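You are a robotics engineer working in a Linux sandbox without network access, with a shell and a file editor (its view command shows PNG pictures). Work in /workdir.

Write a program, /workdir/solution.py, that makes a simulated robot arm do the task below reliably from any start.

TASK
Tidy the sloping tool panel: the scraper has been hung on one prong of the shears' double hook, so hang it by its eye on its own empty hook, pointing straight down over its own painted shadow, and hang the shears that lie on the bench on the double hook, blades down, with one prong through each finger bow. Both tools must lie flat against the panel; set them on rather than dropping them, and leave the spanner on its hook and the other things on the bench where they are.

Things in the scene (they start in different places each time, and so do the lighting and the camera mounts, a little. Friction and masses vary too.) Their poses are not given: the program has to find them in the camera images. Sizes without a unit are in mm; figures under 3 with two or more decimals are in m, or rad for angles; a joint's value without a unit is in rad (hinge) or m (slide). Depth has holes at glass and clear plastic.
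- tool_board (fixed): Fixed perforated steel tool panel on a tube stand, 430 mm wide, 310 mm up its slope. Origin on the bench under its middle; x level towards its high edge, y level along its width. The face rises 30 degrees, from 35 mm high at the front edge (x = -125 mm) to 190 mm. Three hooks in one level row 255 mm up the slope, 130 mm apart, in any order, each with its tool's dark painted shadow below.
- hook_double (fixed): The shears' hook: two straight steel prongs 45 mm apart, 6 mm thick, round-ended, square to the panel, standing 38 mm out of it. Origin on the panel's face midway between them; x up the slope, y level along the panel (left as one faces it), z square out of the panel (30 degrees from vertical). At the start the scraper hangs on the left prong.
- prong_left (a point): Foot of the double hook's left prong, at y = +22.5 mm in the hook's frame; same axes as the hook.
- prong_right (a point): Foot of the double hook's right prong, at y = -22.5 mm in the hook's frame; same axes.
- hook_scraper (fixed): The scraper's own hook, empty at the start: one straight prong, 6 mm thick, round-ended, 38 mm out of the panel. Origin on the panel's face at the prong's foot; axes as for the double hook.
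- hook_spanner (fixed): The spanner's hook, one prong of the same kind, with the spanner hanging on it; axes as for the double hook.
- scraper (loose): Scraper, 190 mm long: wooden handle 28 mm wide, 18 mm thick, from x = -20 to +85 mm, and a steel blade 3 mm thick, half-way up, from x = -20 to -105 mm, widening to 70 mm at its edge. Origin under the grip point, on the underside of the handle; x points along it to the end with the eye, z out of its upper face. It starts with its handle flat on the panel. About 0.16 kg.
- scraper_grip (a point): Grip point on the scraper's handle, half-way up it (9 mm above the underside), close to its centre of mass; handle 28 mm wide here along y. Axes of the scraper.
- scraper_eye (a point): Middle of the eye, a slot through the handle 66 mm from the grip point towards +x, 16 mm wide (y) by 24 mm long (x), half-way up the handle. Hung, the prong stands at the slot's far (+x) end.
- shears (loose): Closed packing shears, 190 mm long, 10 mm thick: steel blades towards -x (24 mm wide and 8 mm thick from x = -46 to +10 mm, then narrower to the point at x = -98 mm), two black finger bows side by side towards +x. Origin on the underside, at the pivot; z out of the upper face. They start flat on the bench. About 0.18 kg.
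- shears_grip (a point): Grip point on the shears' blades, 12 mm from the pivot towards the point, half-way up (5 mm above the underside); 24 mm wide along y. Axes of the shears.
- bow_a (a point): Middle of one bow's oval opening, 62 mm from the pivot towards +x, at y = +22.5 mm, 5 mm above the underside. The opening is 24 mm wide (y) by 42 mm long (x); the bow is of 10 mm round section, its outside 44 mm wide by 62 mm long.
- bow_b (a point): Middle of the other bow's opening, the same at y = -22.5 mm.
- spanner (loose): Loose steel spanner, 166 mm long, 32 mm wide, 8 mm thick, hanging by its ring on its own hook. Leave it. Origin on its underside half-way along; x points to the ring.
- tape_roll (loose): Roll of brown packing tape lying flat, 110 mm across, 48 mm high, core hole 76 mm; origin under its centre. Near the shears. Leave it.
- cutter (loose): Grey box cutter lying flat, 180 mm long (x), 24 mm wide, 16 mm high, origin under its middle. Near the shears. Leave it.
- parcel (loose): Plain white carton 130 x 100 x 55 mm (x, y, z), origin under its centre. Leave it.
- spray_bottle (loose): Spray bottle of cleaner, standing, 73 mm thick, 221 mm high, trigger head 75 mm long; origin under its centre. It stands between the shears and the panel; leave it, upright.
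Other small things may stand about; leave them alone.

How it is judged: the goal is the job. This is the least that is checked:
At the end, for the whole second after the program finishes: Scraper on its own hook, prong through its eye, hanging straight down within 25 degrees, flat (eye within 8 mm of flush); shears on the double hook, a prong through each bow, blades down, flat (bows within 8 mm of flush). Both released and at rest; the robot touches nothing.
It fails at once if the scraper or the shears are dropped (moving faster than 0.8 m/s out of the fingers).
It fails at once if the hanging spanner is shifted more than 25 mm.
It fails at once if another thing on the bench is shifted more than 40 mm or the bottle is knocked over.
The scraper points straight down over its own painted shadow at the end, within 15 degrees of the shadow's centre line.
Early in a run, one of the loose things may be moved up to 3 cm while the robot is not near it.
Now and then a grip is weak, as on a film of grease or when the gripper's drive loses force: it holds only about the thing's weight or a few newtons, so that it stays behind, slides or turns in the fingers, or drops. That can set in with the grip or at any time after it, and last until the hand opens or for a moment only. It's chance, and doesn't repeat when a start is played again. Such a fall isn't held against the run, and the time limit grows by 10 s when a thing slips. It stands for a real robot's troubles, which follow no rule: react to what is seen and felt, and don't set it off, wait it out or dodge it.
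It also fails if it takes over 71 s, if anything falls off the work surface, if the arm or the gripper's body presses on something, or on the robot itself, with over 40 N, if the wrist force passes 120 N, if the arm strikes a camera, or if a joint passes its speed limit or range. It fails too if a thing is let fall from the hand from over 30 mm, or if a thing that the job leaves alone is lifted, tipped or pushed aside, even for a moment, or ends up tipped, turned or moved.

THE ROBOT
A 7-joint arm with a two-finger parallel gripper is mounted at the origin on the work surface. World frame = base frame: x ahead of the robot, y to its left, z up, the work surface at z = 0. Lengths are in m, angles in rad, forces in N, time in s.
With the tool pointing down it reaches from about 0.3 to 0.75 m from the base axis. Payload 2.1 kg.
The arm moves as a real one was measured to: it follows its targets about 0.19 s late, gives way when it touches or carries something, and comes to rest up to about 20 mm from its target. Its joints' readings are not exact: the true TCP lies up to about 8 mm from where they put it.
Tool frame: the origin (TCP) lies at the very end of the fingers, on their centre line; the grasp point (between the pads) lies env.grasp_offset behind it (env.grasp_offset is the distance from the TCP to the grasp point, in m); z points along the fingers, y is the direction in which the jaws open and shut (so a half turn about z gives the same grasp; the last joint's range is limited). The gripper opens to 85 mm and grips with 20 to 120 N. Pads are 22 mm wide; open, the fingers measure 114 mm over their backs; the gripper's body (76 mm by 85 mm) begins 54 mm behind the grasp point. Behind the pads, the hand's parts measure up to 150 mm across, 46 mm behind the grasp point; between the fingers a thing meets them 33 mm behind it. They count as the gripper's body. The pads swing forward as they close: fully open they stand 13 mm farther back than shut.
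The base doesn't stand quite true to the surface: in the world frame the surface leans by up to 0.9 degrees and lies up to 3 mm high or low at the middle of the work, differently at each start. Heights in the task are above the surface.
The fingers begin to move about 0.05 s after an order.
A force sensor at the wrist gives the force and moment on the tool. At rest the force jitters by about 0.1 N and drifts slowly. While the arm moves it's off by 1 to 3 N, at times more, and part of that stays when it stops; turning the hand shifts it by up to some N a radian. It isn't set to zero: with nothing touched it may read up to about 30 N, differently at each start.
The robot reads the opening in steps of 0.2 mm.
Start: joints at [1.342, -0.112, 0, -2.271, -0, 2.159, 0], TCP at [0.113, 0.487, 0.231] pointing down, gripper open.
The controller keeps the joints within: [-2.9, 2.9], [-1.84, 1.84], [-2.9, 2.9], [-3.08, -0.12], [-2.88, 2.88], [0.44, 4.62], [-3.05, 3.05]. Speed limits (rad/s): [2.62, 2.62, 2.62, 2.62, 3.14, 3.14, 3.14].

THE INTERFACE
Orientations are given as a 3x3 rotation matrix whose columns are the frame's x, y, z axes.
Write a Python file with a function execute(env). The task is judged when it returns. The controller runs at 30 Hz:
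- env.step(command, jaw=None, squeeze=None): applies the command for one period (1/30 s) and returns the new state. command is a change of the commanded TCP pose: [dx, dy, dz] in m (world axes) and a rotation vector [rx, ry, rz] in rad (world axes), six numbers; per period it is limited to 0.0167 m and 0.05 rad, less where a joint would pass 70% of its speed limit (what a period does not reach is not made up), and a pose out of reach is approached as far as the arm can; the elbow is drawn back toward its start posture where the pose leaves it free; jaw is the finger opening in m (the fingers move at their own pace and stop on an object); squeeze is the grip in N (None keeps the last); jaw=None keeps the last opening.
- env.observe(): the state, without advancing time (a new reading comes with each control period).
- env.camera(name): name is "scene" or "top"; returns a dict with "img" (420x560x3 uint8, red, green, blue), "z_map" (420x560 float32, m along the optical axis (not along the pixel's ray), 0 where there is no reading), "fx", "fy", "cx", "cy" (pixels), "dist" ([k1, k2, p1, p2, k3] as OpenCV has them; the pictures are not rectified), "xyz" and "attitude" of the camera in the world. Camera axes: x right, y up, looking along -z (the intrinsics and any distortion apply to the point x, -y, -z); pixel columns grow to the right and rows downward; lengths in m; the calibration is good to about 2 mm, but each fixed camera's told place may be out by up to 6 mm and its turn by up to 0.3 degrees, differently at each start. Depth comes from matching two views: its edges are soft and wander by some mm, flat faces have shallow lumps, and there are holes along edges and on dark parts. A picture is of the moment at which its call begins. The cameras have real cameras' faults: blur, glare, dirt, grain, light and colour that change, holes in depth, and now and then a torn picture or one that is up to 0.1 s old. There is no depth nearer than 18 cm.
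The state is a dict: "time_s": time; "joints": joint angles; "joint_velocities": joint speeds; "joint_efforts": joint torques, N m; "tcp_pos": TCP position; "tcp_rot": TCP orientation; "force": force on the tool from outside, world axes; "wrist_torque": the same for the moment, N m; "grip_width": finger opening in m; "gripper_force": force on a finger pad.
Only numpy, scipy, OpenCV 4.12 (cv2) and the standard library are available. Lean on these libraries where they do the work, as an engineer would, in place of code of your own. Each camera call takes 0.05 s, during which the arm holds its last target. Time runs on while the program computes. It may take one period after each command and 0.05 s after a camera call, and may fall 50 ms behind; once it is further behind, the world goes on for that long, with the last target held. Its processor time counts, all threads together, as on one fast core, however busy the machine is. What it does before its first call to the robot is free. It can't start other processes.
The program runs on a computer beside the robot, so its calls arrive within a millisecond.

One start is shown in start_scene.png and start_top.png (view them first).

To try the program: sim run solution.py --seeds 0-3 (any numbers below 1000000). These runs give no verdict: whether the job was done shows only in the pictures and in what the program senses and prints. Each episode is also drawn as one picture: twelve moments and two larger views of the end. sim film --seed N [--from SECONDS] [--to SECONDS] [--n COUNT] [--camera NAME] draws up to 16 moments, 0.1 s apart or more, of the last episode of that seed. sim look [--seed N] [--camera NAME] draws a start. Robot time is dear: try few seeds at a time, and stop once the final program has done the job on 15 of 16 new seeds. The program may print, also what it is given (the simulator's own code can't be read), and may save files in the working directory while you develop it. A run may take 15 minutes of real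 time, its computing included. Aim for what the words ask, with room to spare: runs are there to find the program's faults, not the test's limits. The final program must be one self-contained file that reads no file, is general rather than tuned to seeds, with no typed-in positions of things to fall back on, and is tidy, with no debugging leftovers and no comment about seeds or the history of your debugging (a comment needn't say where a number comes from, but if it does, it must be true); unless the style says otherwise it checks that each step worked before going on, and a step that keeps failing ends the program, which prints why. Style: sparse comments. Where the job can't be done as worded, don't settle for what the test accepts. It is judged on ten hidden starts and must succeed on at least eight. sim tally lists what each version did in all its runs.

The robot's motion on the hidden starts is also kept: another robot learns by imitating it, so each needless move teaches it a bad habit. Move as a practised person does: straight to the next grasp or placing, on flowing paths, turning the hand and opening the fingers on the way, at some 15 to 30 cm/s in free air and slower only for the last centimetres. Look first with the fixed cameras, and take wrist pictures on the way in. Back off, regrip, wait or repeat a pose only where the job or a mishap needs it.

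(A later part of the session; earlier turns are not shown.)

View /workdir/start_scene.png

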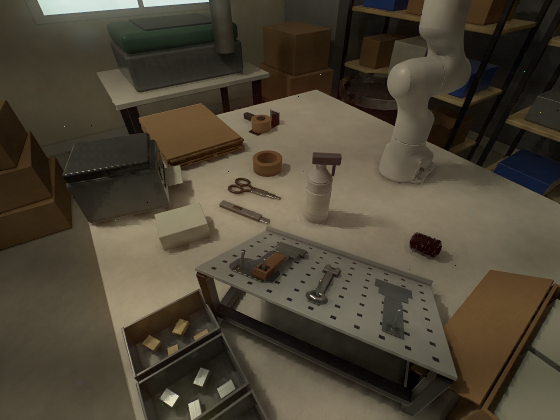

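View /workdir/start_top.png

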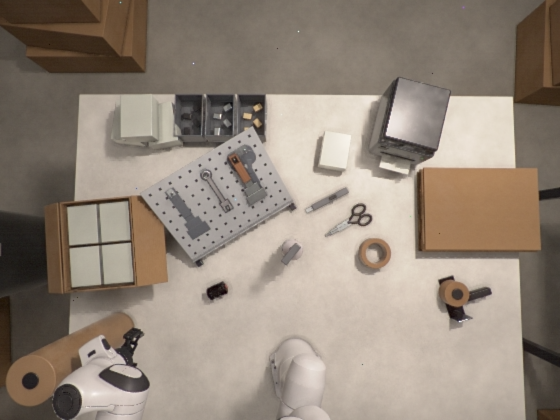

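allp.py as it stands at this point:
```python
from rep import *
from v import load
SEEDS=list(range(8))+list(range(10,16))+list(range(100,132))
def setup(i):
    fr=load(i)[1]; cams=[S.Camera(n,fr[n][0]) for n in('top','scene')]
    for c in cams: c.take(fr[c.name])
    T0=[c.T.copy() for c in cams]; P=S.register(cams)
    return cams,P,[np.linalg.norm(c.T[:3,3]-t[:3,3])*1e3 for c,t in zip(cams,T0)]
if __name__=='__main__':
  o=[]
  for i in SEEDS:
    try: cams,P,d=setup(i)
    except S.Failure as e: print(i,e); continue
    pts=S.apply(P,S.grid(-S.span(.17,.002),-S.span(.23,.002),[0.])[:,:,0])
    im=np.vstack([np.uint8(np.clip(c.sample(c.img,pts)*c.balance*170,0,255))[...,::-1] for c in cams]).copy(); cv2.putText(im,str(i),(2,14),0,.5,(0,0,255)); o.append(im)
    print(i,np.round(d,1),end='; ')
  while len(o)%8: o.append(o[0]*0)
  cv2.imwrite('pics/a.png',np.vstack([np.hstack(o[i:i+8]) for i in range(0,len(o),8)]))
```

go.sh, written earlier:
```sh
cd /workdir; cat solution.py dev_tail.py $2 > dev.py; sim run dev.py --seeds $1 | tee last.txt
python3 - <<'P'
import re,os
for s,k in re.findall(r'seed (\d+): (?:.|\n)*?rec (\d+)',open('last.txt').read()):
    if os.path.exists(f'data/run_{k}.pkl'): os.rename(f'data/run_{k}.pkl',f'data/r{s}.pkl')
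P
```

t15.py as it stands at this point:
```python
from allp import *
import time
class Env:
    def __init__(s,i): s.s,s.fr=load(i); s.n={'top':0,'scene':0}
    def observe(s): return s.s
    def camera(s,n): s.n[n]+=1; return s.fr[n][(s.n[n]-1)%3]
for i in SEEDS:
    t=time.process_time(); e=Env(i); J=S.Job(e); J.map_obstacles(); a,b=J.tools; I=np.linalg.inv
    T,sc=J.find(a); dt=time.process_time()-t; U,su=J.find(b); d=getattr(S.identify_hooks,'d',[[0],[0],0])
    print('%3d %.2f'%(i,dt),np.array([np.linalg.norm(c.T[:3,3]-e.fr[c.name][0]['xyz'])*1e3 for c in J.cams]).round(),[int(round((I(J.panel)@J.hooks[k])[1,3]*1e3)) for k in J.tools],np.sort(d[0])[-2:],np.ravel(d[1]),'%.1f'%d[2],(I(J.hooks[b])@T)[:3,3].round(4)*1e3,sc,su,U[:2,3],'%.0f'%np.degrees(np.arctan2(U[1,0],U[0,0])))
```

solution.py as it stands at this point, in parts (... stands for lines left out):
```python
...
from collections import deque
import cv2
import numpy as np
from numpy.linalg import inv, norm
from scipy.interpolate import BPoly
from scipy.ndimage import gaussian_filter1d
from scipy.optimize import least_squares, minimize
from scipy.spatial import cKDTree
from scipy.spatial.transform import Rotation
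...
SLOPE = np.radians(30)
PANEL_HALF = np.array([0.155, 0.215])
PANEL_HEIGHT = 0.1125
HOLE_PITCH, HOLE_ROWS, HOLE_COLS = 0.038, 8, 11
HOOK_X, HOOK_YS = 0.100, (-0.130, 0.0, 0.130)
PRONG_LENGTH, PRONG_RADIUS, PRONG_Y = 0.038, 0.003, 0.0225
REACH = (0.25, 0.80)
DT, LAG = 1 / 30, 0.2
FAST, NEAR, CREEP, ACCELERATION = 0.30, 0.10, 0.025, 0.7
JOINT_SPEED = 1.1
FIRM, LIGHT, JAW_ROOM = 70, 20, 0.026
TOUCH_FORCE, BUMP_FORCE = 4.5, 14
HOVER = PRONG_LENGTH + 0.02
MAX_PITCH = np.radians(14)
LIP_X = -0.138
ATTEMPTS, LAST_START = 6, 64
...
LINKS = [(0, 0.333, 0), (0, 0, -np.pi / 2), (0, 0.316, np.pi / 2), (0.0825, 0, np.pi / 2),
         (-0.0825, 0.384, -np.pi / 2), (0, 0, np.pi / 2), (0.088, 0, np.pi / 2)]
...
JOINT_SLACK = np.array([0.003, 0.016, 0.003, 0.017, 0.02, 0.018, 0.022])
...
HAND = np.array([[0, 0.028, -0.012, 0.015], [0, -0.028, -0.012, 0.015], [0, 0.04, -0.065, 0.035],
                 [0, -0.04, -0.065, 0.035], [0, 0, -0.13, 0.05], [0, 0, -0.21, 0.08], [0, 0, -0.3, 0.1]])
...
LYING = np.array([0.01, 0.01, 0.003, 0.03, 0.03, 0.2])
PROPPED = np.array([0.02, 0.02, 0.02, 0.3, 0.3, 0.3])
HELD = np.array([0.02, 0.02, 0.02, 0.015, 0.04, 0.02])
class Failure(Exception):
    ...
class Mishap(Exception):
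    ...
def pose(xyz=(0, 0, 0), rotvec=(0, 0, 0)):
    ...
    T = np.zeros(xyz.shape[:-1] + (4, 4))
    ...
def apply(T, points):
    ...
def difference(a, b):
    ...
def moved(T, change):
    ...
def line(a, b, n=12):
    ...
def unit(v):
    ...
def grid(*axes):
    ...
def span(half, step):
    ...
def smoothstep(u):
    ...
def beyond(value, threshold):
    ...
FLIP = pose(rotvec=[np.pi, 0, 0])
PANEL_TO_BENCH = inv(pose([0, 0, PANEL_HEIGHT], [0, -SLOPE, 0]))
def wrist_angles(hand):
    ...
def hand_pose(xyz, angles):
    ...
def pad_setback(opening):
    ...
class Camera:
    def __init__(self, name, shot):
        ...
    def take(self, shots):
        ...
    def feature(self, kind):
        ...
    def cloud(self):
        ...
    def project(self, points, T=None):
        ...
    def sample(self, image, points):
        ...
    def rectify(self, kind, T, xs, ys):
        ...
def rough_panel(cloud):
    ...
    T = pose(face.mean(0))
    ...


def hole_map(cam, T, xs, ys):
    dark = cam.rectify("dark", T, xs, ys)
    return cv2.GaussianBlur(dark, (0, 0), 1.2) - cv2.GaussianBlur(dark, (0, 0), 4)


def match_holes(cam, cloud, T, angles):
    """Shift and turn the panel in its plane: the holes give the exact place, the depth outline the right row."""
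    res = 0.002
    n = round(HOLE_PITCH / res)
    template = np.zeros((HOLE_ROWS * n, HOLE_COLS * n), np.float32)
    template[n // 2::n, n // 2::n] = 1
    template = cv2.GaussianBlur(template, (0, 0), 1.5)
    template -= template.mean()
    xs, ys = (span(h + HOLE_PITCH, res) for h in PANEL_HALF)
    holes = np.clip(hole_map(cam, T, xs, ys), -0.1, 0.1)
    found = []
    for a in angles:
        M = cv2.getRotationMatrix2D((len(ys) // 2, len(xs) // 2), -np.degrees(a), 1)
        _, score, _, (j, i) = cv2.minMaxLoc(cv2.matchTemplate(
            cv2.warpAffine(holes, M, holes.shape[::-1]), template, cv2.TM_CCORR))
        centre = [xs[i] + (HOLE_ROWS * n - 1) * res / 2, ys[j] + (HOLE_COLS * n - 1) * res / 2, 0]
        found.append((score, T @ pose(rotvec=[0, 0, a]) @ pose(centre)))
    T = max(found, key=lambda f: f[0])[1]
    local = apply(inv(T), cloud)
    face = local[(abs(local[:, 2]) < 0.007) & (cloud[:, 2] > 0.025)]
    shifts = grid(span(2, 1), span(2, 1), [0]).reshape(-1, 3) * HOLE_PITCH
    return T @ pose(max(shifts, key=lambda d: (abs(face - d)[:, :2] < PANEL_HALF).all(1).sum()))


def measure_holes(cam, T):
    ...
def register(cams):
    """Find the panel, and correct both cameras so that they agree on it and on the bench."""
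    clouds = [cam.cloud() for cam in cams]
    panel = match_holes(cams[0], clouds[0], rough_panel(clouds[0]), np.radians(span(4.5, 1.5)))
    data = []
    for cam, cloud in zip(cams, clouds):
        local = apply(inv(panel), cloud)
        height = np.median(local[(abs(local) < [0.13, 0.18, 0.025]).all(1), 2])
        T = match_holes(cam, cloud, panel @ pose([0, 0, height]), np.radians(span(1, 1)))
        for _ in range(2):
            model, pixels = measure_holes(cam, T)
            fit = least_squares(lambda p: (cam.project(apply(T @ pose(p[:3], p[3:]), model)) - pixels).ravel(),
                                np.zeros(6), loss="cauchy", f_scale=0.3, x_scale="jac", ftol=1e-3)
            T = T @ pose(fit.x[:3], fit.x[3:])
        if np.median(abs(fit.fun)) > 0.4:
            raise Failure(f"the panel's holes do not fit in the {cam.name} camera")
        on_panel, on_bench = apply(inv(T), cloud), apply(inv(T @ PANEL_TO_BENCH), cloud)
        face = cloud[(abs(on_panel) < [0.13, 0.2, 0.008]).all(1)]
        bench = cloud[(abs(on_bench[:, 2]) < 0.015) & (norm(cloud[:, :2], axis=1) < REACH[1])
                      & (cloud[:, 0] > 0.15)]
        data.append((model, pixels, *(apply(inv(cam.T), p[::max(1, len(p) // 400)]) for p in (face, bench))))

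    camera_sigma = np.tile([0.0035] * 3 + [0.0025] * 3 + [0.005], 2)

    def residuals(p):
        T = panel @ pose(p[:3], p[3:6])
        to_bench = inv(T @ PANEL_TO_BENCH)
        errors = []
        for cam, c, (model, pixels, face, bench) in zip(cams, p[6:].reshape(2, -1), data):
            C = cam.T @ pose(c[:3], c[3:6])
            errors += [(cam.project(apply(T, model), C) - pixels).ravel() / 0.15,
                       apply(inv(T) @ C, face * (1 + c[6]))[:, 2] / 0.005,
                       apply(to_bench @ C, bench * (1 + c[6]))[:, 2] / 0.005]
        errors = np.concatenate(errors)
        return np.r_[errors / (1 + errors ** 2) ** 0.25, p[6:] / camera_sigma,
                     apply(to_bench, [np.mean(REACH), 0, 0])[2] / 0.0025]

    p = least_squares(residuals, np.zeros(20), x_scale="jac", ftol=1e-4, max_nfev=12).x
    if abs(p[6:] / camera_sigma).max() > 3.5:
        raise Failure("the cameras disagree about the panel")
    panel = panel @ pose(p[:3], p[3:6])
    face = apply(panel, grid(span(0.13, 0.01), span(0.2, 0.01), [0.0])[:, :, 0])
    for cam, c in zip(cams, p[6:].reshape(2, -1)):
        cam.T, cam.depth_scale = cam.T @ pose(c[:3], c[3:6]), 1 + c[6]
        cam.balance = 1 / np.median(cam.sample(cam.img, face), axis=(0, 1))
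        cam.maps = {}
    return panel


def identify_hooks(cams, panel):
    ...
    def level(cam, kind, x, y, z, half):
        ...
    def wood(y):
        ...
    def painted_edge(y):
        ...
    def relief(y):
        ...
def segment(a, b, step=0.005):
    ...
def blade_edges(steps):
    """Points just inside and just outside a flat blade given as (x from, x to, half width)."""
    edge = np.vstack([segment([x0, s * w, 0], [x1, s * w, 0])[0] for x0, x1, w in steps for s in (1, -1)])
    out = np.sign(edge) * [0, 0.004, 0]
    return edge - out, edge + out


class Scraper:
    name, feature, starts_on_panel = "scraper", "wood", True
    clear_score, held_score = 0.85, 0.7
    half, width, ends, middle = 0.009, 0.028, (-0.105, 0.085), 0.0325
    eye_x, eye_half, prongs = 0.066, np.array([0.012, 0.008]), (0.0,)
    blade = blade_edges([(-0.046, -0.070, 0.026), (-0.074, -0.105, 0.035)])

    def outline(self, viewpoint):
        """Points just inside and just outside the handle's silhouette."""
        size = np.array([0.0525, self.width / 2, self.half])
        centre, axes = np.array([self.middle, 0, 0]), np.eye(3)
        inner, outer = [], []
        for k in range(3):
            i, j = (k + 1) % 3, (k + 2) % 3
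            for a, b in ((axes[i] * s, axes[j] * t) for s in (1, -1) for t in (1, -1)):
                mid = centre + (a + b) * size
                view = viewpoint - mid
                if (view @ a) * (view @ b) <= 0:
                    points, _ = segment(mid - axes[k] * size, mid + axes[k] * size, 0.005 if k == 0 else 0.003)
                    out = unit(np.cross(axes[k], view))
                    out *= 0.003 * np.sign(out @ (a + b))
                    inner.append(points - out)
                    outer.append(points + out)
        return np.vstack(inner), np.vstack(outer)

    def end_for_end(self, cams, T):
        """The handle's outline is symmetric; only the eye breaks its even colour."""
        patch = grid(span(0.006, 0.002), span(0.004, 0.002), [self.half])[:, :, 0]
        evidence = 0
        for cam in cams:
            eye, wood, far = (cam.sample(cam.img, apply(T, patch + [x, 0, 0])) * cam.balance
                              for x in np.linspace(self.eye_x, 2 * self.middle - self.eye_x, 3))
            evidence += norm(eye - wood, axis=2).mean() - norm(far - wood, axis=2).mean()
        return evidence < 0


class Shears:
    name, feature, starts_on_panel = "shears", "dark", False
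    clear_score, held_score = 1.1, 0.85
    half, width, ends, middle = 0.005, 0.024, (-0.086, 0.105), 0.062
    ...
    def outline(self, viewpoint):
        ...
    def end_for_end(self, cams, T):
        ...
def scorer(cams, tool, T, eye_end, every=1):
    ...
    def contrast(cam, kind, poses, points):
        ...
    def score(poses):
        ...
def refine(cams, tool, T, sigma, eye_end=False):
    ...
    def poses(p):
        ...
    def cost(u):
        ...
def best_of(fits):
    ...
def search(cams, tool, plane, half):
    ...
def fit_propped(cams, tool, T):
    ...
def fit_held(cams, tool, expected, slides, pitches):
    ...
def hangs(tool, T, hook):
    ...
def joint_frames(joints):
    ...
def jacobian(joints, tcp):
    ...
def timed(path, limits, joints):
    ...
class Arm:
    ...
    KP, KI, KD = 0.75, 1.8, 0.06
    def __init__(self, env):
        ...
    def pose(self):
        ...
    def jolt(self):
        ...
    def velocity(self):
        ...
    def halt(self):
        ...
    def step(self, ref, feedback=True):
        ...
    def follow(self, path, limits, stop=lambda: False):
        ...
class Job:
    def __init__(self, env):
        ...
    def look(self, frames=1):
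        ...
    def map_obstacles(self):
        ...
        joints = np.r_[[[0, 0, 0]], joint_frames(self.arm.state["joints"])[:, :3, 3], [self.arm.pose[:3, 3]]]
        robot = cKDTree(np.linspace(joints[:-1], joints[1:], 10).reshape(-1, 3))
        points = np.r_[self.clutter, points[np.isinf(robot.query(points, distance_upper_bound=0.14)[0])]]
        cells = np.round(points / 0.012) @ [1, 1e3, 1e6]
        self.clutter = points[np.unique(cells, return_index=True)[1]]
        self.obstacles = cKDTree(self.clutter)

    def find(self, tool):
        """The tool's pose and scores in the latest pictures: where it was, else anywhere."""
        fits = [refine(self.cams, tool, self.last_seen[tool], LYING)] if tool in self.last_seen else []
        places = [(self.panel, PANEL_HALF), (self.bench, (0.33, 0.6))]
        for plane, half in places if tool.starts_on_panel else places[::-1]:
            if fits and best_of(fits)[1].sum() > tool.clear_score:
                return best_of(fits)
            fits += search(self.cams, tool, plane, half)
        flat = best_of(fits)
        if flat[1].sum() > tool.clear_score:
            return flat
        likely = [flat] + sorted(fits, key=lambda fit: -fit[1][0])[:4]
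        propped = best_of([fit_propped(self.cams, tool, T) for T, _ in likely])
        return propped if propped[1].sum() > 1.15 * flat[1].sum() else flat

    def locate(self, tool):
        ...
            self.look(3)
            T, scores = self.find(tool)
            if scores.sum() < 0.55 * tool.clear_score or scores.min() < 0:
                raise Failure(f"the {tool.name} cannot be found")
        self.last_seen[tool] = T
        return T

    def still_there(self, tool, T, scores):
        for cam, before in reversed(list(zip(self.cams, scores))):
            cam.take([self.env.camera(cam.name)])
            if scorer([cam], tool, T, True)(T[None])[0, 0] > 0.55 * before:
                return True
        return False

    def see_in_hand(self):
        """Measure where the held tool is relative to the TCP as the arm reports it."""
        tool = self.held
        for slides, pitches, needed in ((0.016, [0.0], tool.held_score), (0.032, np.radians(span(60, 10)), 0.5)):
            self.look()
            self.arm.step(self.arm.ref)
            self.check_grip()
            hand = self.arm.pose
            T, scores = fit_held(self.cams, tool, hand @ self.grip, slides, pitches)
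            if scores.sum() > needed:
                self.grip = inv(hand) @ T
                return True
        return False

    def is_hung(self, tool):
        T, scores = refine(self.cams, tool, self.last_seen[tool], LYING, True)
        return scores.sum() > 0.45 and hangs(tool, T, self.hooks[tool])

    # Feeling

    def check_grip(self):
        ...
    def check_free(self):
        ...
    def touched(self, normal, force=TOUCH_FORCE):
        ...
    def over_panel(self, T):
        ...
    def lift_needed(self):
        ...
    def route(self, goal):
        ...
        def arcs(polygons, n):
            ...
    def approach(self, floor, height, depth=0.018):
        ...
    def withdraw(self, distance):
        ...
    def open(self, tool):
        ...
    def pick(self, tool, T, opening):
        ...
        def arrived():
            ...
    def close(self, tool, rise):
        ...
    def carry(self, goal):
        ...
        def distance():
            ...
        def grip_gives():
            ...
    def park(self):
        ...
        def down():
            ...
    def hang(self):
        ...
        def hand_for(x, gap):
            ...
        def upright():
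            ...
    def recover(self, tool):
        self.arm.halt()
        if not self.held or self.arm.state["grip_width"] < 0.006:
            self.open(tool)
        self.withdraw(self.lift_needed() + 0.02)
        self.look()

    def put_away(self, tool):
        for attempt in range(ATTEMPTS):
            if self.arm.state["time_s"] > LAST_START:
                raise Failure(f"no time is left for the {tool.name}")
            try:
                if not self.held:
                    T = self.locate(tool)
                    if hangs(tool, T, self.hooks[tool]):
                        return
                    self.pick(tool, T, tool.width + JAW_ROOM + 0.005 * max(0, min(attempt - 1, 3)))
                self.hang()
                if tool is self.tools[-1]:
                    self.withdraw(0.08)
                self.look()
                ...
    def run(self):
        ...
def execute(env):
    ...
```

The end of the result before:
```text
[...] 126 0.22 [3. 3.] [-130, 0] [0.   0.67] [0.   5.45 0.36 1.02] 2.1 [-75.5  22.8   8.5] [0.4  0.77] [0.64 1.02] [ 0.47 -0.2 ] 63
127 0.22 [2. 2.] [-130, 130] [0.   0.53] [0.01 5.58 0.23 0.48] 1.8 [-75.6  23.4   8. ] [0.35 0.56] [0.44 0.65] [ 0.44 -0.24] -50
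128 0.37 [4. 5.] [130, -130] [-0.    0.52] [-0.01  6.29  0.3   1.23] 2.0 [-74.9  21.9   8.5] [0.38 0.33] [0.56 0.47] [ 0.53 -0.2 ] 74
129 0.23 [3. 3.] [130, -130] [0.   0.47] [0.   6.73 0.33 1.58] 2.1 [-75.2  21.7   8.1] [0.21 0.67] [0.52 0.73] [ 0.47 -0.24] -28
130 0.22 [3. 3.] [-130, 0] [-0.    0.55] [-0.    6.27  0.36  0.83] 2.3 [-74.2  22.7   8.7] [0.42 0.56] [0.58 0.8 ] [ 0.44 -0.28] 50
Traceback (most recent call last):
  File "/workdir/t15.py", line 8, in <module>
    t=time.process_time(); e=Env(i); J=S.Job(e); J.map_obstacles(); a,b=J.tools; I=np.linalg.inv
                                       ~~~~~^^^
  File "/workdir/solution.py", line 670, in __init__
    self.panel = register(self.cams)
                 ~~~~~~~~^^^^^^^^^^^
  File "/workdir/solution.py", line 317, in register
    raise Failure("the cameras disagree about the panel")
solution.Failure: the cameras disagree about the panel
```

```bash
cd /workdir; cat > t16.py <<'E'
from allp import *
o=[]
for i,k in((116,1),(123,1),(128,1),(12,1),(124,0),(128,0),(115,0)):
    cams,P,d=setup(i); tool=[TOOLS['scraper'],TOOLS['shears']][k]; B=P@S.PANEL_TO_BENCH; c=S.apply(np.linalg.inv(B),[.47,0,0]); B=B@S.pose([c[0],c[1],0])
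    T,sc=S.best_of(S.search(cams,tool,*((P,S.PANEL_HALF),(B,(.4,.5)))[k])); o.append(draw.overlay(S,cams,tool,T,35,4))
cv2.imwrite('pics/b.png',np.hstack(o))
m=S.match_holes
def mh(cam,cloud,T,a):
    r=m(cam,cloud,T,a); l=S.apply(np.linalg.inv(r),cloud); face=l[(abs(l[:,2])<.007)&(cloud[:,2]>.025)]
    print(cam.name,r[:3,3]*1e3,S.difference(T,r)*1e3); print(np.array([[(abs(face-[i*.038,j*.038,0])[:,:2]<S.PANEL_HALF).all(1).sum() for j in(-1,0,1)] for i in(-1,0,1)])); return r
S.match_holes=mh
for i in(131,118):
  try: setup(i)
  except S.Failure as e: print(e)
E
python3 t16.py
```

View /workdir/pics/b.png

```text
top [587.25 264.49 110.85] [ -5.96 -12.49  -5.42   0.     0.     0.  ]
[[1864 2032 1888]
 [2093 2276 2115]
 [1846 2012 1871]]
top [586.33 264.19 110.54] [-0.83 -0.27 -0.49  0.    0.    0.  ]
[[1861 2028 1884]
 [2107 2291 2130]
 [1861 2027 1886]]
scene [583.38 305.34 108.96] [-6.75 39.89  3.45  0.    0.    0.  ]
[[2732 2807 2728]
 [3515 3587 3488]
 [3188 3274 3194]]
the cameras disagree about the panel
top [603.37 288.54 113.37] [-11.32   8.83  -4.34  12.26   4.57 -22.67]
[[1822 1968 1814]
 [2060 2225 2051]
 [1806 1952 1802]]
top [603.96 288.73 114.3 ] [0.82 0.28 0.5  0.   0.   0.  ]
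[[1835 1984 1831]
 [2061 2228 2056]
 [1810 1958 1809]]
scene [603.09 288.4  115.92] [0.82 0.28 0.5  0.   0.   0.  ]
[[1621 1852 1791]
 [1785 2021 1931]
 [1563 1768 1696]]
```

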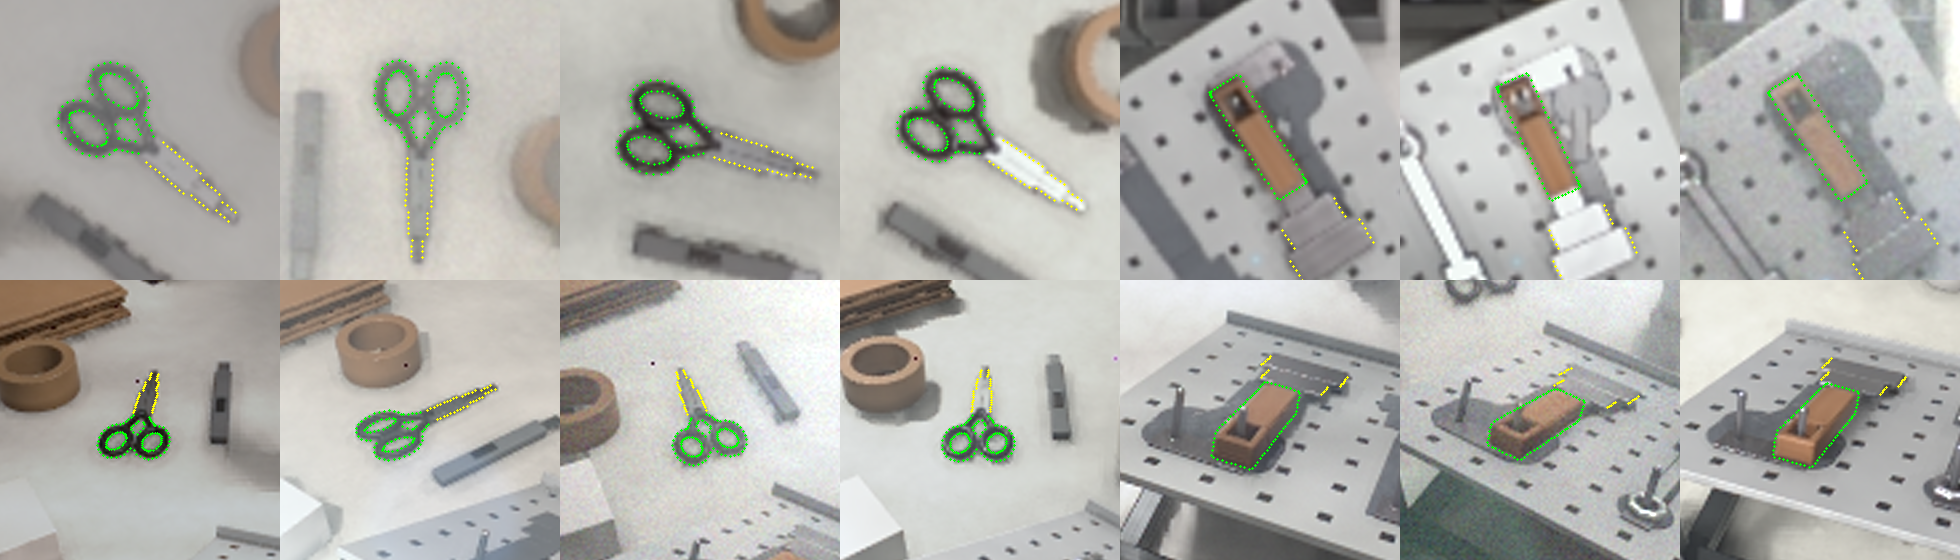

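```bash
cd /workdir; python3 - <<'E'
s=open('solution.py').read()
def rep(a,b):
    global s
    assert s.count(a)==1,(s.count(a),a)
    s=s.replace(a,b)
rep('''def match_holes(cam, cloud, T, angles):
    """Shift and turn the panel in its plane: the holes give the exact place, the depth outline the right row."""
''','''def match_holes(cam, T, angles):
    """Turn the panel in its plane, and shift it by up to half a pitch, so that the holes match."""
''')
rep('''        found.append((score, T @ pose(rotvec=[0, 0, a]) @ pose(centre)))
    T = max(found, key=lambda f: f[0])[1]
''','''        centre -= np.round(np.divide(centre, HOLE_PITCH)) * HOLE_PITCH
        found.append((score, T @ pose(rotvec=[0, 0, a]) @ pose(centre)))
    return max(found, key=lambda f: f[0])[1]


def match_outline(cloud, T):
    """Shift the panel by whole hole pitches so that it covers most of the face seen in depth."""
''')
rep("panel = match_holes(cams[0], clouds[0], rough_panel(clouds[0]), np.radians(span(4.5, 1.5)))","panel = match_outline(clouds[0], match_holes(cams[0], rough_panel(clouds[0]), np.radians(span(4.5, 1.5))))")
rep("T = match_holes(cam, cloud, panel @ pose([0, 0, height]), np.radians(span(1, 1)))","T = match_holes(cam, panel @ pose([0, 0, height]), np.radians(span(1, 1)))\n        register.d=(inv(panel)@T)[:3,3]*1e3")
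rep("    clear_score, held_score = 0.85, 0.7\n","    least_score = 0.5\n")
rep("    clear_score, held_score = 1.1, 0.85\n","    least_score = 0.6\n")
a=s.index("    def find(self, tool):"); b=s.index("    def still_there")
s=s[:a]+'''    def find(self, tool, astray):
        """The tool's pose and scores in the latest pictures. One gone astray may lie anywhere, even tilted."""
        places = [(self.panel, PANEL_HALF), (self.bench, (0.33, 0.6))]
        if not astray:
            return best_of(search(self.cams, tool, *places[0 if tool.starts_on_panel else 1]))
        fits = [fit for place in places for fit in search(self.cams, tool, *place)]
        flat = best_of(fits)
        likely = [flat] + sorted(fits, key=lambda fit: -fit[1][0])[:3]
        propped = best_of([fit_propped(self.cams, tool, T) for T, _ in likely])
        return propped if propped[1].sum() > 1.15 * flat[1].sum() else flat

    def locate(self, tool):
        astray = tool in self.last_seen
        T, scores = self.find(tool, astray)
        if scores.sum() < tool.least_score * (1.3 if astray else 1) or astray and scores[0] < 0.12:
            print(f"{self.arm.state['time_s']:.1f} s: no clear view of the {tool.name}; moving the arm aside.")
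            self.arm.follow(*self.route(self.lookout), self.check_free)
            self.look(3)
            T, scores = self.find(tool, True)
            if scores.sum() < tool.least_score * 0.85:
                raise Failure(f"the {tool.name} cannot be found")
        self.last_seen[tool] = T
        return T

'''+s[b:]
a=s.index("        for slides, pitches, needed in"); b=s.index("    def is_hung")
s=s[:a]+'''        self.look()
        self.arm.step(self.arm.ref)
        hand = self.arm.pose
        T, scores = fit_held(self.cams, tool, hand @ self.grip, 0.016, [0.0])
        if scores.sum() < 1.5 * tool.least_score:
            self.look()
            hand = self.arm.pose
            straight = fit_held(self.cams, tool, hand @ self.grip, 0.032, [0.0])
            turned = fit_held(self.cams, tool, hand @ self.grip, 0.024, np.radians(span(56, 8)))
            T, scores = turned if turned[1].sum() > 1.1 * straight[1].sum() else straight
        self.check_grip()
        if scores.sum() < 0.85 * tool.least_score:
            return False
        self.grip = inv(hand) @ T
        return True

'''+s[b:]
rep("return scores.sum() > 0.45 and","return scores.sum() > 0.75 * tool.least_score and")
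open('solution.py','w').write(s)
E
sed -i 's/J.find(a)/J.find(a,False)/; s/J.find(b)/J.find(b,False)/; s/np.sort(d\[0\])\[-2:\],np.ravel(d\[1\])/getattr(S.register,"d",0)/' t15.py; OPENBLAS_NUM_THREADS=1 python3 t15.py
```

```text
  0 0.25 [4. 5.] [-130, 130] [-3.    0.    4.77] 1.6 [-75.6  22.9   8.1] [0.3  0.82] [0.55 0.79] [ 0.45 -0.24] 17
  1 0.23 [4. 5.] [130, 0] [  1.   -12.     2.69] 2.0 [-75.6  23.    8.3] [0.38 0.72] [0.62 0.94] [ 0.5 -0.3] 72
  2 0.22 [4. 5.] [-130, 0] [-9.    4.   -5.09] 2.2 [-74.2  22.1   8.4] [0.47 0.66] [0.72 0.92] [ 0.47 -0.26] 41
  3 0.22 [2. 3.] [130, -130] [ 2.89  6.05 -3.02] 2.1 [-75.4  22.3   7.9] [0.38 0.55] [0.66 1.  ] [ 0.52 -0.3 ] 58
  4 0.21 [2. 5.] [0, 130] [9.   2.   6.55] 1.6 [-75.7  22.5   8. ] [0.39 0.72] [0.58 0.79] [ 0.51 -0.23] -1
  5 0.21 [3. 1.] [0, -130] [-1.   -2.   -2.37] 2.0 [-76.6  21.    7. ] [0.37 0.73] [0.54 0.98] [ 0.46 -0.21] 27
  6 0.22 [3. 4.] [-130, 130] [ 3.03  1.95 -4.48] 2.4 [-75.6  22.6   8.4] [0.5  0.75] [0.56 0.85] [ 0.48 -0.2 ] 41
  7 0.22 [2. 1.] [0, 130] [5.   4.   4.63] 2.2 [-75.3  23.3   7.9] [0.4  0.76] [0.69 0.84] [ 0.46 -0.3 ] -67
 10 0.21 [3. 3.] [0, 130] [ 1.03  1.98 -0.88] 2.1 [-75.7  23.4   8. ] [0.44 0.68] [0.56 0.8 ] [ 0.49 -0.29] -35
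 11 0.21 [2. 3.] [-130, 0] [ 1.   -4.   -2.16] 1.8 [-75.8  21.7   7.8] [0.29 0.58] [0.41 0.73] [ 0.48 -0.26] 12
 12 0.21 [2. 3.] [0, 130] [-3.   -2.   -5.93] 1.8 [-75.5  23.    7.9] [0.47 0.73] [0.61 0.53] [ 0.5  -0.21] 57
 13 0.23 [4. 3.] [-130, 130] [-9.    2.    0.96] 1.8 [-74.4  22.5   9.6] [0.25 0.69] [0.52 0.97] [ 0.5 -0.2] 35
 14 0.22 [4. 4.] [130, 0] [ 7.   -2.    9.02] 2.2 [-75.6  22.5   8.6] [0.34 0.71] [0.61 0.9 ] [ 0.47 -0.2 ] -12
 15 0.22 [3. 5.] [-130, 130] [-5.03 -1.91 -4.04] 2.1 [-75.3  23.1   8.4] [0.4  0.74] [0.6  1.01] [ 0.47 -0.21] 70
100 0.21 [4. 5.] [-130, 0] [9.   8.   5.61] 2.3 [-75.9  21.6   7.9] [0.33 0.63] [0.58 0.77] [ 0.52 -0.19] -28
101 0.21 [3. 2.] [-130, 0] [5.   2.   0.32] 2.2 [-75.5  22.3   8.4] [0.35 0.64] [0.56 0.71] [ 0.48 -0.27] -39
102 0.22 [4. 5.] [130, 0] [-11.    -2.    -2.51] 2.1 [-75.6  22.8   8.8] [0.38 0.82] [0.5  0.73] [ 0.52 -0.3 ] -67
103 0.22 [5. 6.] [130, 0] [ -7.24 -13.88  -2.47] 1.8 [-74.8  22.1   8.7] [0.36 0.59] [0.58 0.87] [ 0.5  -0.33] 37
104 0.21 [3. 1.] [-130, 130] [ 7.   -2.   -3.83] 2.2 [-75.8  22.9   8.1] [0.39 0.8 ] [0.65 0.72] [ 0.49 -0.28] -67
105 0.22 [5. 7.] [130, 0] [-11.    -4.    12.66] 1.9 [-75.1  22.7   7.6] [0.4  0.82] [0.64 0.88] [ 0.49 -0.21] -22
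106 0.22 [3. 2.] [0, 130] [4.93 4.09 5.44] 2.6 [-75.4  22.7   7.9] [0.47 0.84] [0.58 0.86] [ 0.45 -0.28] -62
107 0.22 [4. 4.] [-130, 130] [5.   2.   3.89] 1.6 [-76.   23.2   8.2] [0.45 0.74] [0.64 0.86] [ 0.52 -0.27] 34
108 0.23 [3. 4.] [130, -130] [5.   8.   5.76] 2.3 [-74.4  22.2   9.2] [0.26 0.53] [0.54 1.01] [ 0.45 -0.26] 60
109 0.22 [7. 6.] [0, 130] [11.  12.   6.2] 2.1 [-75.6  23.2   7.7] [0.37 0.72] [0.5  0.63] [ 0.48 -0.32] 38
110 0.22 [1. 4.] [130, -130] [ 7.   -4.   -3.24] 2.5 [-75.7  23.4   9. ] [0.35 0.5 ] [0.49 0.87] [ 0.5  -0.22] 48
111 0.21 [4. 4.] [-130, 0] [ 4.82 10.09  5.58] 2.1 [-75.6  22.5   8.6] [0.4  0.75] [0.61 0.75] [ 0.5  -0.25] -8
112 0.20 [4. 4.] [-130, 130] [ 5.14 -7.91  2.43] 1.9 [-75.2  22.6   7.7] [0.42 0.76] [0.49 0.77] [ 0.47 -0.21] -70
113 0.21 [5. 5.] [-130, 130] [-7.03  1.88  7.73] 1.8 [-75.4  22.5   7.5] [0.38 0.69] [0.57 0.85] [ 0.48 -0.28] 75
114 0.22 [3. 4.] [130, 0] [11.  10.  -7.1] 1.8 [-75.1  22.2   7.7] [0.4  0.55] [0.65 0.81] [ 0.48 -0.2 ] -54
115 0.23 [3. 3.] [130, -130] [-2.86 -8.05 -1.61] 1.9 [-74.   23.1   9.8] [0.19 0.53] [0.52 0.73] [ 0.46 -0.27] -34
116 0.22 [1. 1.] [-130, 130] [ 6.93 -4.12  7.61] 1.7 [-75.7  23.3   8.1] [0.34 0.61] [0.24 1.  ] [ 0.5  -0.24] 48
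117 0.22 [4. 4.] [-130, 0] [-5.   -4.    4.03] 2.0 [-75.4  21.8   8.1] [0.4  0.62] [0.68 0.82] [ 0.45 -0.19] -50
118 0.25 [3. 4.] [-130, 130] [ 1.   -0.    2.37] 2.0 [-75.5  22.3   8.2] [0.3  0.76] [0.49 0.73] [ 0.5  -0.26] 19
119 0.29 [4. 4.] [0, 130] [ -1.   -10.     6.15] 1.7 [-75.7  22.4   8. ] [0.39 0.7 ] [0.57 0.57] [ 0.49 -0.3 ] -72
120 0.30 [3. 2.] [-130, 130] [2.93 4.05 8.22] 1.9 [-74.8  22.7   8.7] [0.37 0.64] [0.57 0.86] [ 0.51 -0.23] 40
121 0.30 [2. 2.] [130, 0] [ 5.    8.   -7.55] 2.1 [-74.7  22.4   8.7] [0.37 0.68] [0.7  0.86] [ 0.46 -0.21] -0
122 0.29 [2. 3.] [0, 130] [ 3.    2.   -9.08] 1.8 [-75.2  22.7   7.7] [0.22 0.73] [0.71 0.93] [ 0.49 -0.26] 59
123 0.28 [2. 3.] [-130, 130] [-1.   -2.    4.58] 2.0 [-74.5  22.9   8. ] [0.48 0.59] [0.27 0.58] [ 0.49 -0.19] -2
124 0.29 [5. 5.] [0, -130] [-3.24 13.95  6.08] 2.5 [-75.9  22.3   8.7] [0.35 0.39] [0.61 0.57] [ 0.52 -0.28] -33
125 0.28 [3. 1.] [130, 0] [ 3.   -2.    0.36] 1.8 [-75.4  22.9   7.8] [0.22 0.76] [0.42 0.73] [ 0.48 -0.19] -52
126 0.29 [3. 3.] [-130, 0] [ 3.    8.   -7.57] 2.1 [-75.5  22.8   8.5] [0.4  0.77] [0.64 1.02] [ 0.47 -0.2 ] 63
127 0.28 [2. 2.] [-130, 130] [-7.   -0.12  1.78] 1.8 [-75.6  23.4   8. ] [0.35 0.56] [0.44 0.65] [ 0.44 -0.24] -50
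128 0.28 [4. 5.] [130, -130] [1.07 3.98 2.74] 2.0 [-74.9  21.9   8.5] [0.38 0.33] [0.56 0.47] [ 0.53 -0.2 ] 74
129 0.28 [3. 3.] [130, -130] [ 1.   -8.   -4.43] 2.1 [-75.2  21.7   8.1] [0.21 0.67] [0.52 0.73] [ 0.47 -0.24] -28
130 0.25 [3. 3.] [-130, 0] [-1.    0.    4.74] 2.3 [-74.2  22.7   8.7] [0.42 0.56] [0.58 0.8 ] [ 0.44 -0.28] 50
131 0.23 [2. 4.] [130, -130] [ 7.    2.   -6.14] 2.2 [-74.9  22.1   8.6] [0.38 0.65] [0.72 0.91] [ 0.46 -0.33] 43
```

```bash
cd /workdir; sed -i '/identify_hooks.d=/d; /register.d=/d' solution.py; bash go.sh 11,14,118,128,123
```

```text
seed 11: ran (21.42 s, 0.42 s of it while the program computed)
  peaks (forces smoothed over 0.04 s; joint_speed as a share of its limit): {'wrist_N': 12.27, 'joint_speed': 0.38}
  printed:
    0.6 find scraper [0.29 0.58] [24.2 21.7  7.8 -0.1 -2.1  1.2]
       close: err [-1.  -1.1 -5.8] moved [ 4.7  4.2 -3.9] Fz [5, 7, 5, 3, 0, 21, 0, 0, 3, 0, 9, 0, 0, 4, 6]
    4.3 picked w 26.6 f 63 hand-tool [  3.3  -3.1 -10.2  -0.2   1.7  -0.2]
    4.5 s: the grip on the scraper went weak; gripping again.
       close: err [ 5.1 -0.4 -2.4] moved [-3.9  1.9  2.4] Fz [0, 0, 0, 0, 0, 0, 0, 0, 0, 0, 27, 0, 26, 4, 10]
       held fit scraper [0.25 0.56]
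    8.2 grip [-9.8 -1.8  9.8  0.4  0.7  0.4]
    9.9 hangs scraper True [-77.9   0.7   9.3   0.4  -0.1   3.5] [0.18 0.54]
    10.0 find shears [0.37 0.71] [-240.3 -481.    13.1   -2.    29.4   -3.7]
       close: err [ 1.9 -0.9 -7.4] moved [ 2.5  4.3 -3.5] Fz [6, 6, 6, 5, 4, 8, 0, 0, 1, 1, 1, 1, 1, 0, 5, 0]
    13.9 picked w 21.5 f 69 hand-tool [ 4.2 -3.4 -2.8  0.  -0.4  0.2]
       held fit shears [0.3  0.88]
    17.2 grip [-8.1  5.8  4.   0.   0.  -0. ]
    20.1 hangs shears True [-93.2  -1.6   3.   -0.5   1.7   1.2] [0.26 0.5 ]
    20.1 hangs scraper True [-78.3   1.1   8.6   0.6  -0.8   3.1] [0.29 0.58]
    Both tools hang on their hooks.
    rec 436993
seed 14: ran (20.28 s, 0.45 s of it while the program computed)
  peaks (forces smoothed over 0.04 s; joint_speed as a share of its limit): {'wrist_N': 14.22, 'joint_speed': 0.41}
  printed:
    0.6 find scraper [0.34 0.71] [24.4 22.5  8.6  0.3 -1.   0. ]
       close: err [-1.2 -0.5 -4.9] moved [ 3.6  1.3 -3.8] Fz [8, 13, 13, 8, 8, 16, 6, 12, 0, 0, 1, 0, 0, 8, 7]
    4.5 picked w 26.6 f 67 hand-tool [ 2.2 -0.8 -7.8 -0.5  0.7  0. ]
       held fit scraper [0.36 0.68]
    6.6 grip [-4.2  5.5  6.7  0.2 -0.9  0.1]
    8.4 hangs scraper True [-76.1   1.    9.2   0.6  -0.7  -1.1] [0.32 0.61]
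    8.5 find shears [0.61 0.9 ] [-363.2 -305.    84.6  -22.9   20.   -49.9]
       close: err [ 1.9 -2.1 -7.6] moved [ 3.8  1.3 -3.6] Fz [4, 8, 9, 5, 6, 14, 1, 0, 0, 0, 2, 1, 0, 2, 4, 0]
    12.8 picked w 21.8 f 67 hand-tool [ 5.6  0.8 -0.8  0.7 -0.4  0.3]
       held fit shears [0.42 0.87]
    16.0 grip [-2.5  5.   1.2 -0.3  0.1 -0.6]
    19.0 hangs shears True [-95.6   1.9   1.5  -0.5  -0.    0.1] [0.45 0.53]
    19.0 hangs scraper True [-77.3   1.9   8.8   0.4  -0.3  -1.7] [0.37 0.62]
    Both tools hang on their hooks.
    rec 459861
seed 118: ran (20.59 s, 0.49 s of it while the program computed)
  peaks (forces smoothed over 0.04 s; joint_speed as a share of its limit): {'wrist_N': 16.1, 'joint_speed': 0.37}
  printed:
    0.5 find scraper [0.3  0.76] [ 24.6 152.3   8.1   0.4  -1.3  -0. ]
       close: err [-1.3 -1.2 -5.5] moved [ 4.   2.5 -3.9] Fz [2, 10, 9, 5, 6, 29, 0, 0, 0, 0, 0, 0, 5, 1, 7]
    4.0 picked w 26.6 f 64 hand-tool [ 2.6 -1.3 -8.8 -0.5  1.1  0.1]
       held fit scraper [0.38 0.68]
    6.7 grip [-3.6  0.8  8.   0.2 -0.7  0. ]
    8.4 hangs scraper True [-78.   -0.2   8.5  -0.1  -0.1  -1. ] [0.36 0.66]
    8.6 find shears [0.42 0.75] [-291.  -485.5   41.3   -0.8   28.6   -0.4]
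       close: err [ 2.7 -1.1 -7.3] moved [ 2.2  4.3 -3.6] Fz [4, 6, 7, 4, 4, 5, 0, 0, 0, 1, 1, 1, 1, 0, 6, 0]
    12.5 picked w 21.8 f 69 hand-tool [ 4.8 -3.2 -0.6  0.3  0.5  0.2]
       held fit shears [0.36 0.76]
    16.3 grip [-10.7   4.    2.5  -0.    1.1  -0.2]
    19.2 hangs shears True [-96.   -1.2   1.1  -0.1   1.5   0.3] [0.38 0.64]
    19.2 hangs scraper True [-77.7   0.3   8.2   0.3  -0.4  -1. ] [0.37 0.67]
    Both tools hang on their hooks.
    rec 448587
seed 128: ran (22.27 s, 0.43 s of it while the program computed)
  peaks (forces smoothed over 0.04 s; joint_speed as a share of its limit): {'wrist_N': 14.28, 'joint_speed': 0.4}
  printed:
    0.5 find scraper [0.38 0.33] [  25.9 -107.7    8.9    0.1   -1.5    0.9]
       close: err [-1.  -0.9 -4.8] moved [ 3.9  0.8 -3.8] Fz [8, 14, 12, 8, 7, 14, 4, 1, 0, 0, 0, 0, 1, 1, 7]
    4.8 picked w 26.6 f 63 hand-tool [ 2.6  0.1 -8.9 -0.1  1.2  0.1]
    5.1 s: the grip on the scraper went weak; gripping again.
       close: err [ 3.9  3.4 -1. ] moved [-5.   0.7  1.1] Fz [0, 0, 0, 0, 0, 0, 0, 0, 0, 0, 0, 3, 5, 5, 7]
       held fit scraper [0.38 0.42]
    9.0 grip [-5.5  8.   7.7  0.2 -0.7  0.1]
    10.8 hangs scraper True [-77.3  -1.6   8.7   0.5  -1.    0.4] [0.36 0.43]
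    11.0 find shears [0.56 0.48] [-265.6 -399.    28.3   23.9   18.7   53.9]
       close: err [ 2.9  1.  -6.8] moved [-1.3  3.3 -3.9] Fz [3, 5, 5, 7, 4, 17, 0, 0, 0, 0, 0, 0, 0, 1, 6, -1]
    15.6 picked w 21.5 f 69 hand-tool [ 1.4 -4.3 -0.8 -0.5 -0.8  0.4]
       held fit shears [0.48 0.79]
    18.0 grip [-11.    5.4   1.1   0.1  -0.3   0.3]
    21.0 hangs shears True [-92.3  -2.8   2.8  -0.4   0.1   2.3] [0.43 0.33]
    21.0 hangs scraper True [-78.4  -2.3   9.2   0.9  -1.2   1.3] [0.43 0.45]
    Both tools hang on their hooks.
    rec 485250
seed 123: ran (20.33 s, 0.47 s of it while the program computed)
  peaks (forces smoothed over 0.04 s; joint_speed as a share of its limit): {'wrist_N': 10.95, 'joint_speed': 0.39}
  printed:
    0.6 find scraper [0.48 0.59] [ 26.1 152.8   8.4   0.8  -1.8  -0.6]
       close: err [-0.6  1.5 -5.1] moved [ 3.1 -2.5 -4. ] Fz [1, 12, 9, 6, 0, 21, 1, 0, 0, 0, 0, 0, 1, 4, 4]
    3.9 picked w 26.8 f 65 hand-tool [ 2.2  0.9 -7.3 -0.9  1.4  0.2]
       held fit scraper [0.4  0.49]
    6.7 grip [-4.8 -2.9  5.   0.2 -0.9 -0.2]
    8.4 hangs scraper True [-77.    6.1   7.9   0.2  -1.   -3.1] [0.39 0.31]
    8.6 find shears [0.27 0.42] [-231.1 -411.8    9.   -11.3   28.1  -22.7]
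       close: err [ 2.6 -0.8 -7.6] moved [ 3.5  2.3 -3.6] Fz [3, 7, 6, 5, 4, 10, 0, 0, 0, 0, 2, 1, 1, 0, 6, -1]
    12.1 picked w 21.5 f 68 hand-tool [ 6.1 -1.5 -0.8  0.3 -1.   0.3]
       held fit shears [0.49 0.5 ]
    15.8 grip [-10.6   7.7  -6.3  -0.    3.2  -0.1]
    19.0 hangs shears True [-94.7  -0.5   1.1  -0.3   0.1   1.2] [0.49 0.37]
    19.0 hangs scraper True [-76.8   5.9   7.6   0.6  -1.2  -2.8] [0.4  0.42]
    Both tools hang on their hooks.
    rec 463127
seed 11 drawn, picture: /workdir/pics/film_63_11.png
seed 14 drawn, picture: /workdir/pics/film_63_14.png
seed 118 drawn, picture: /workdir/pics/film_63_118.png
seed 123 drawn, picture: /workdir/pics/film_63_123.png
seed 128 drawn, picture: /workdir/pics/film_63_128.png
5 run
```

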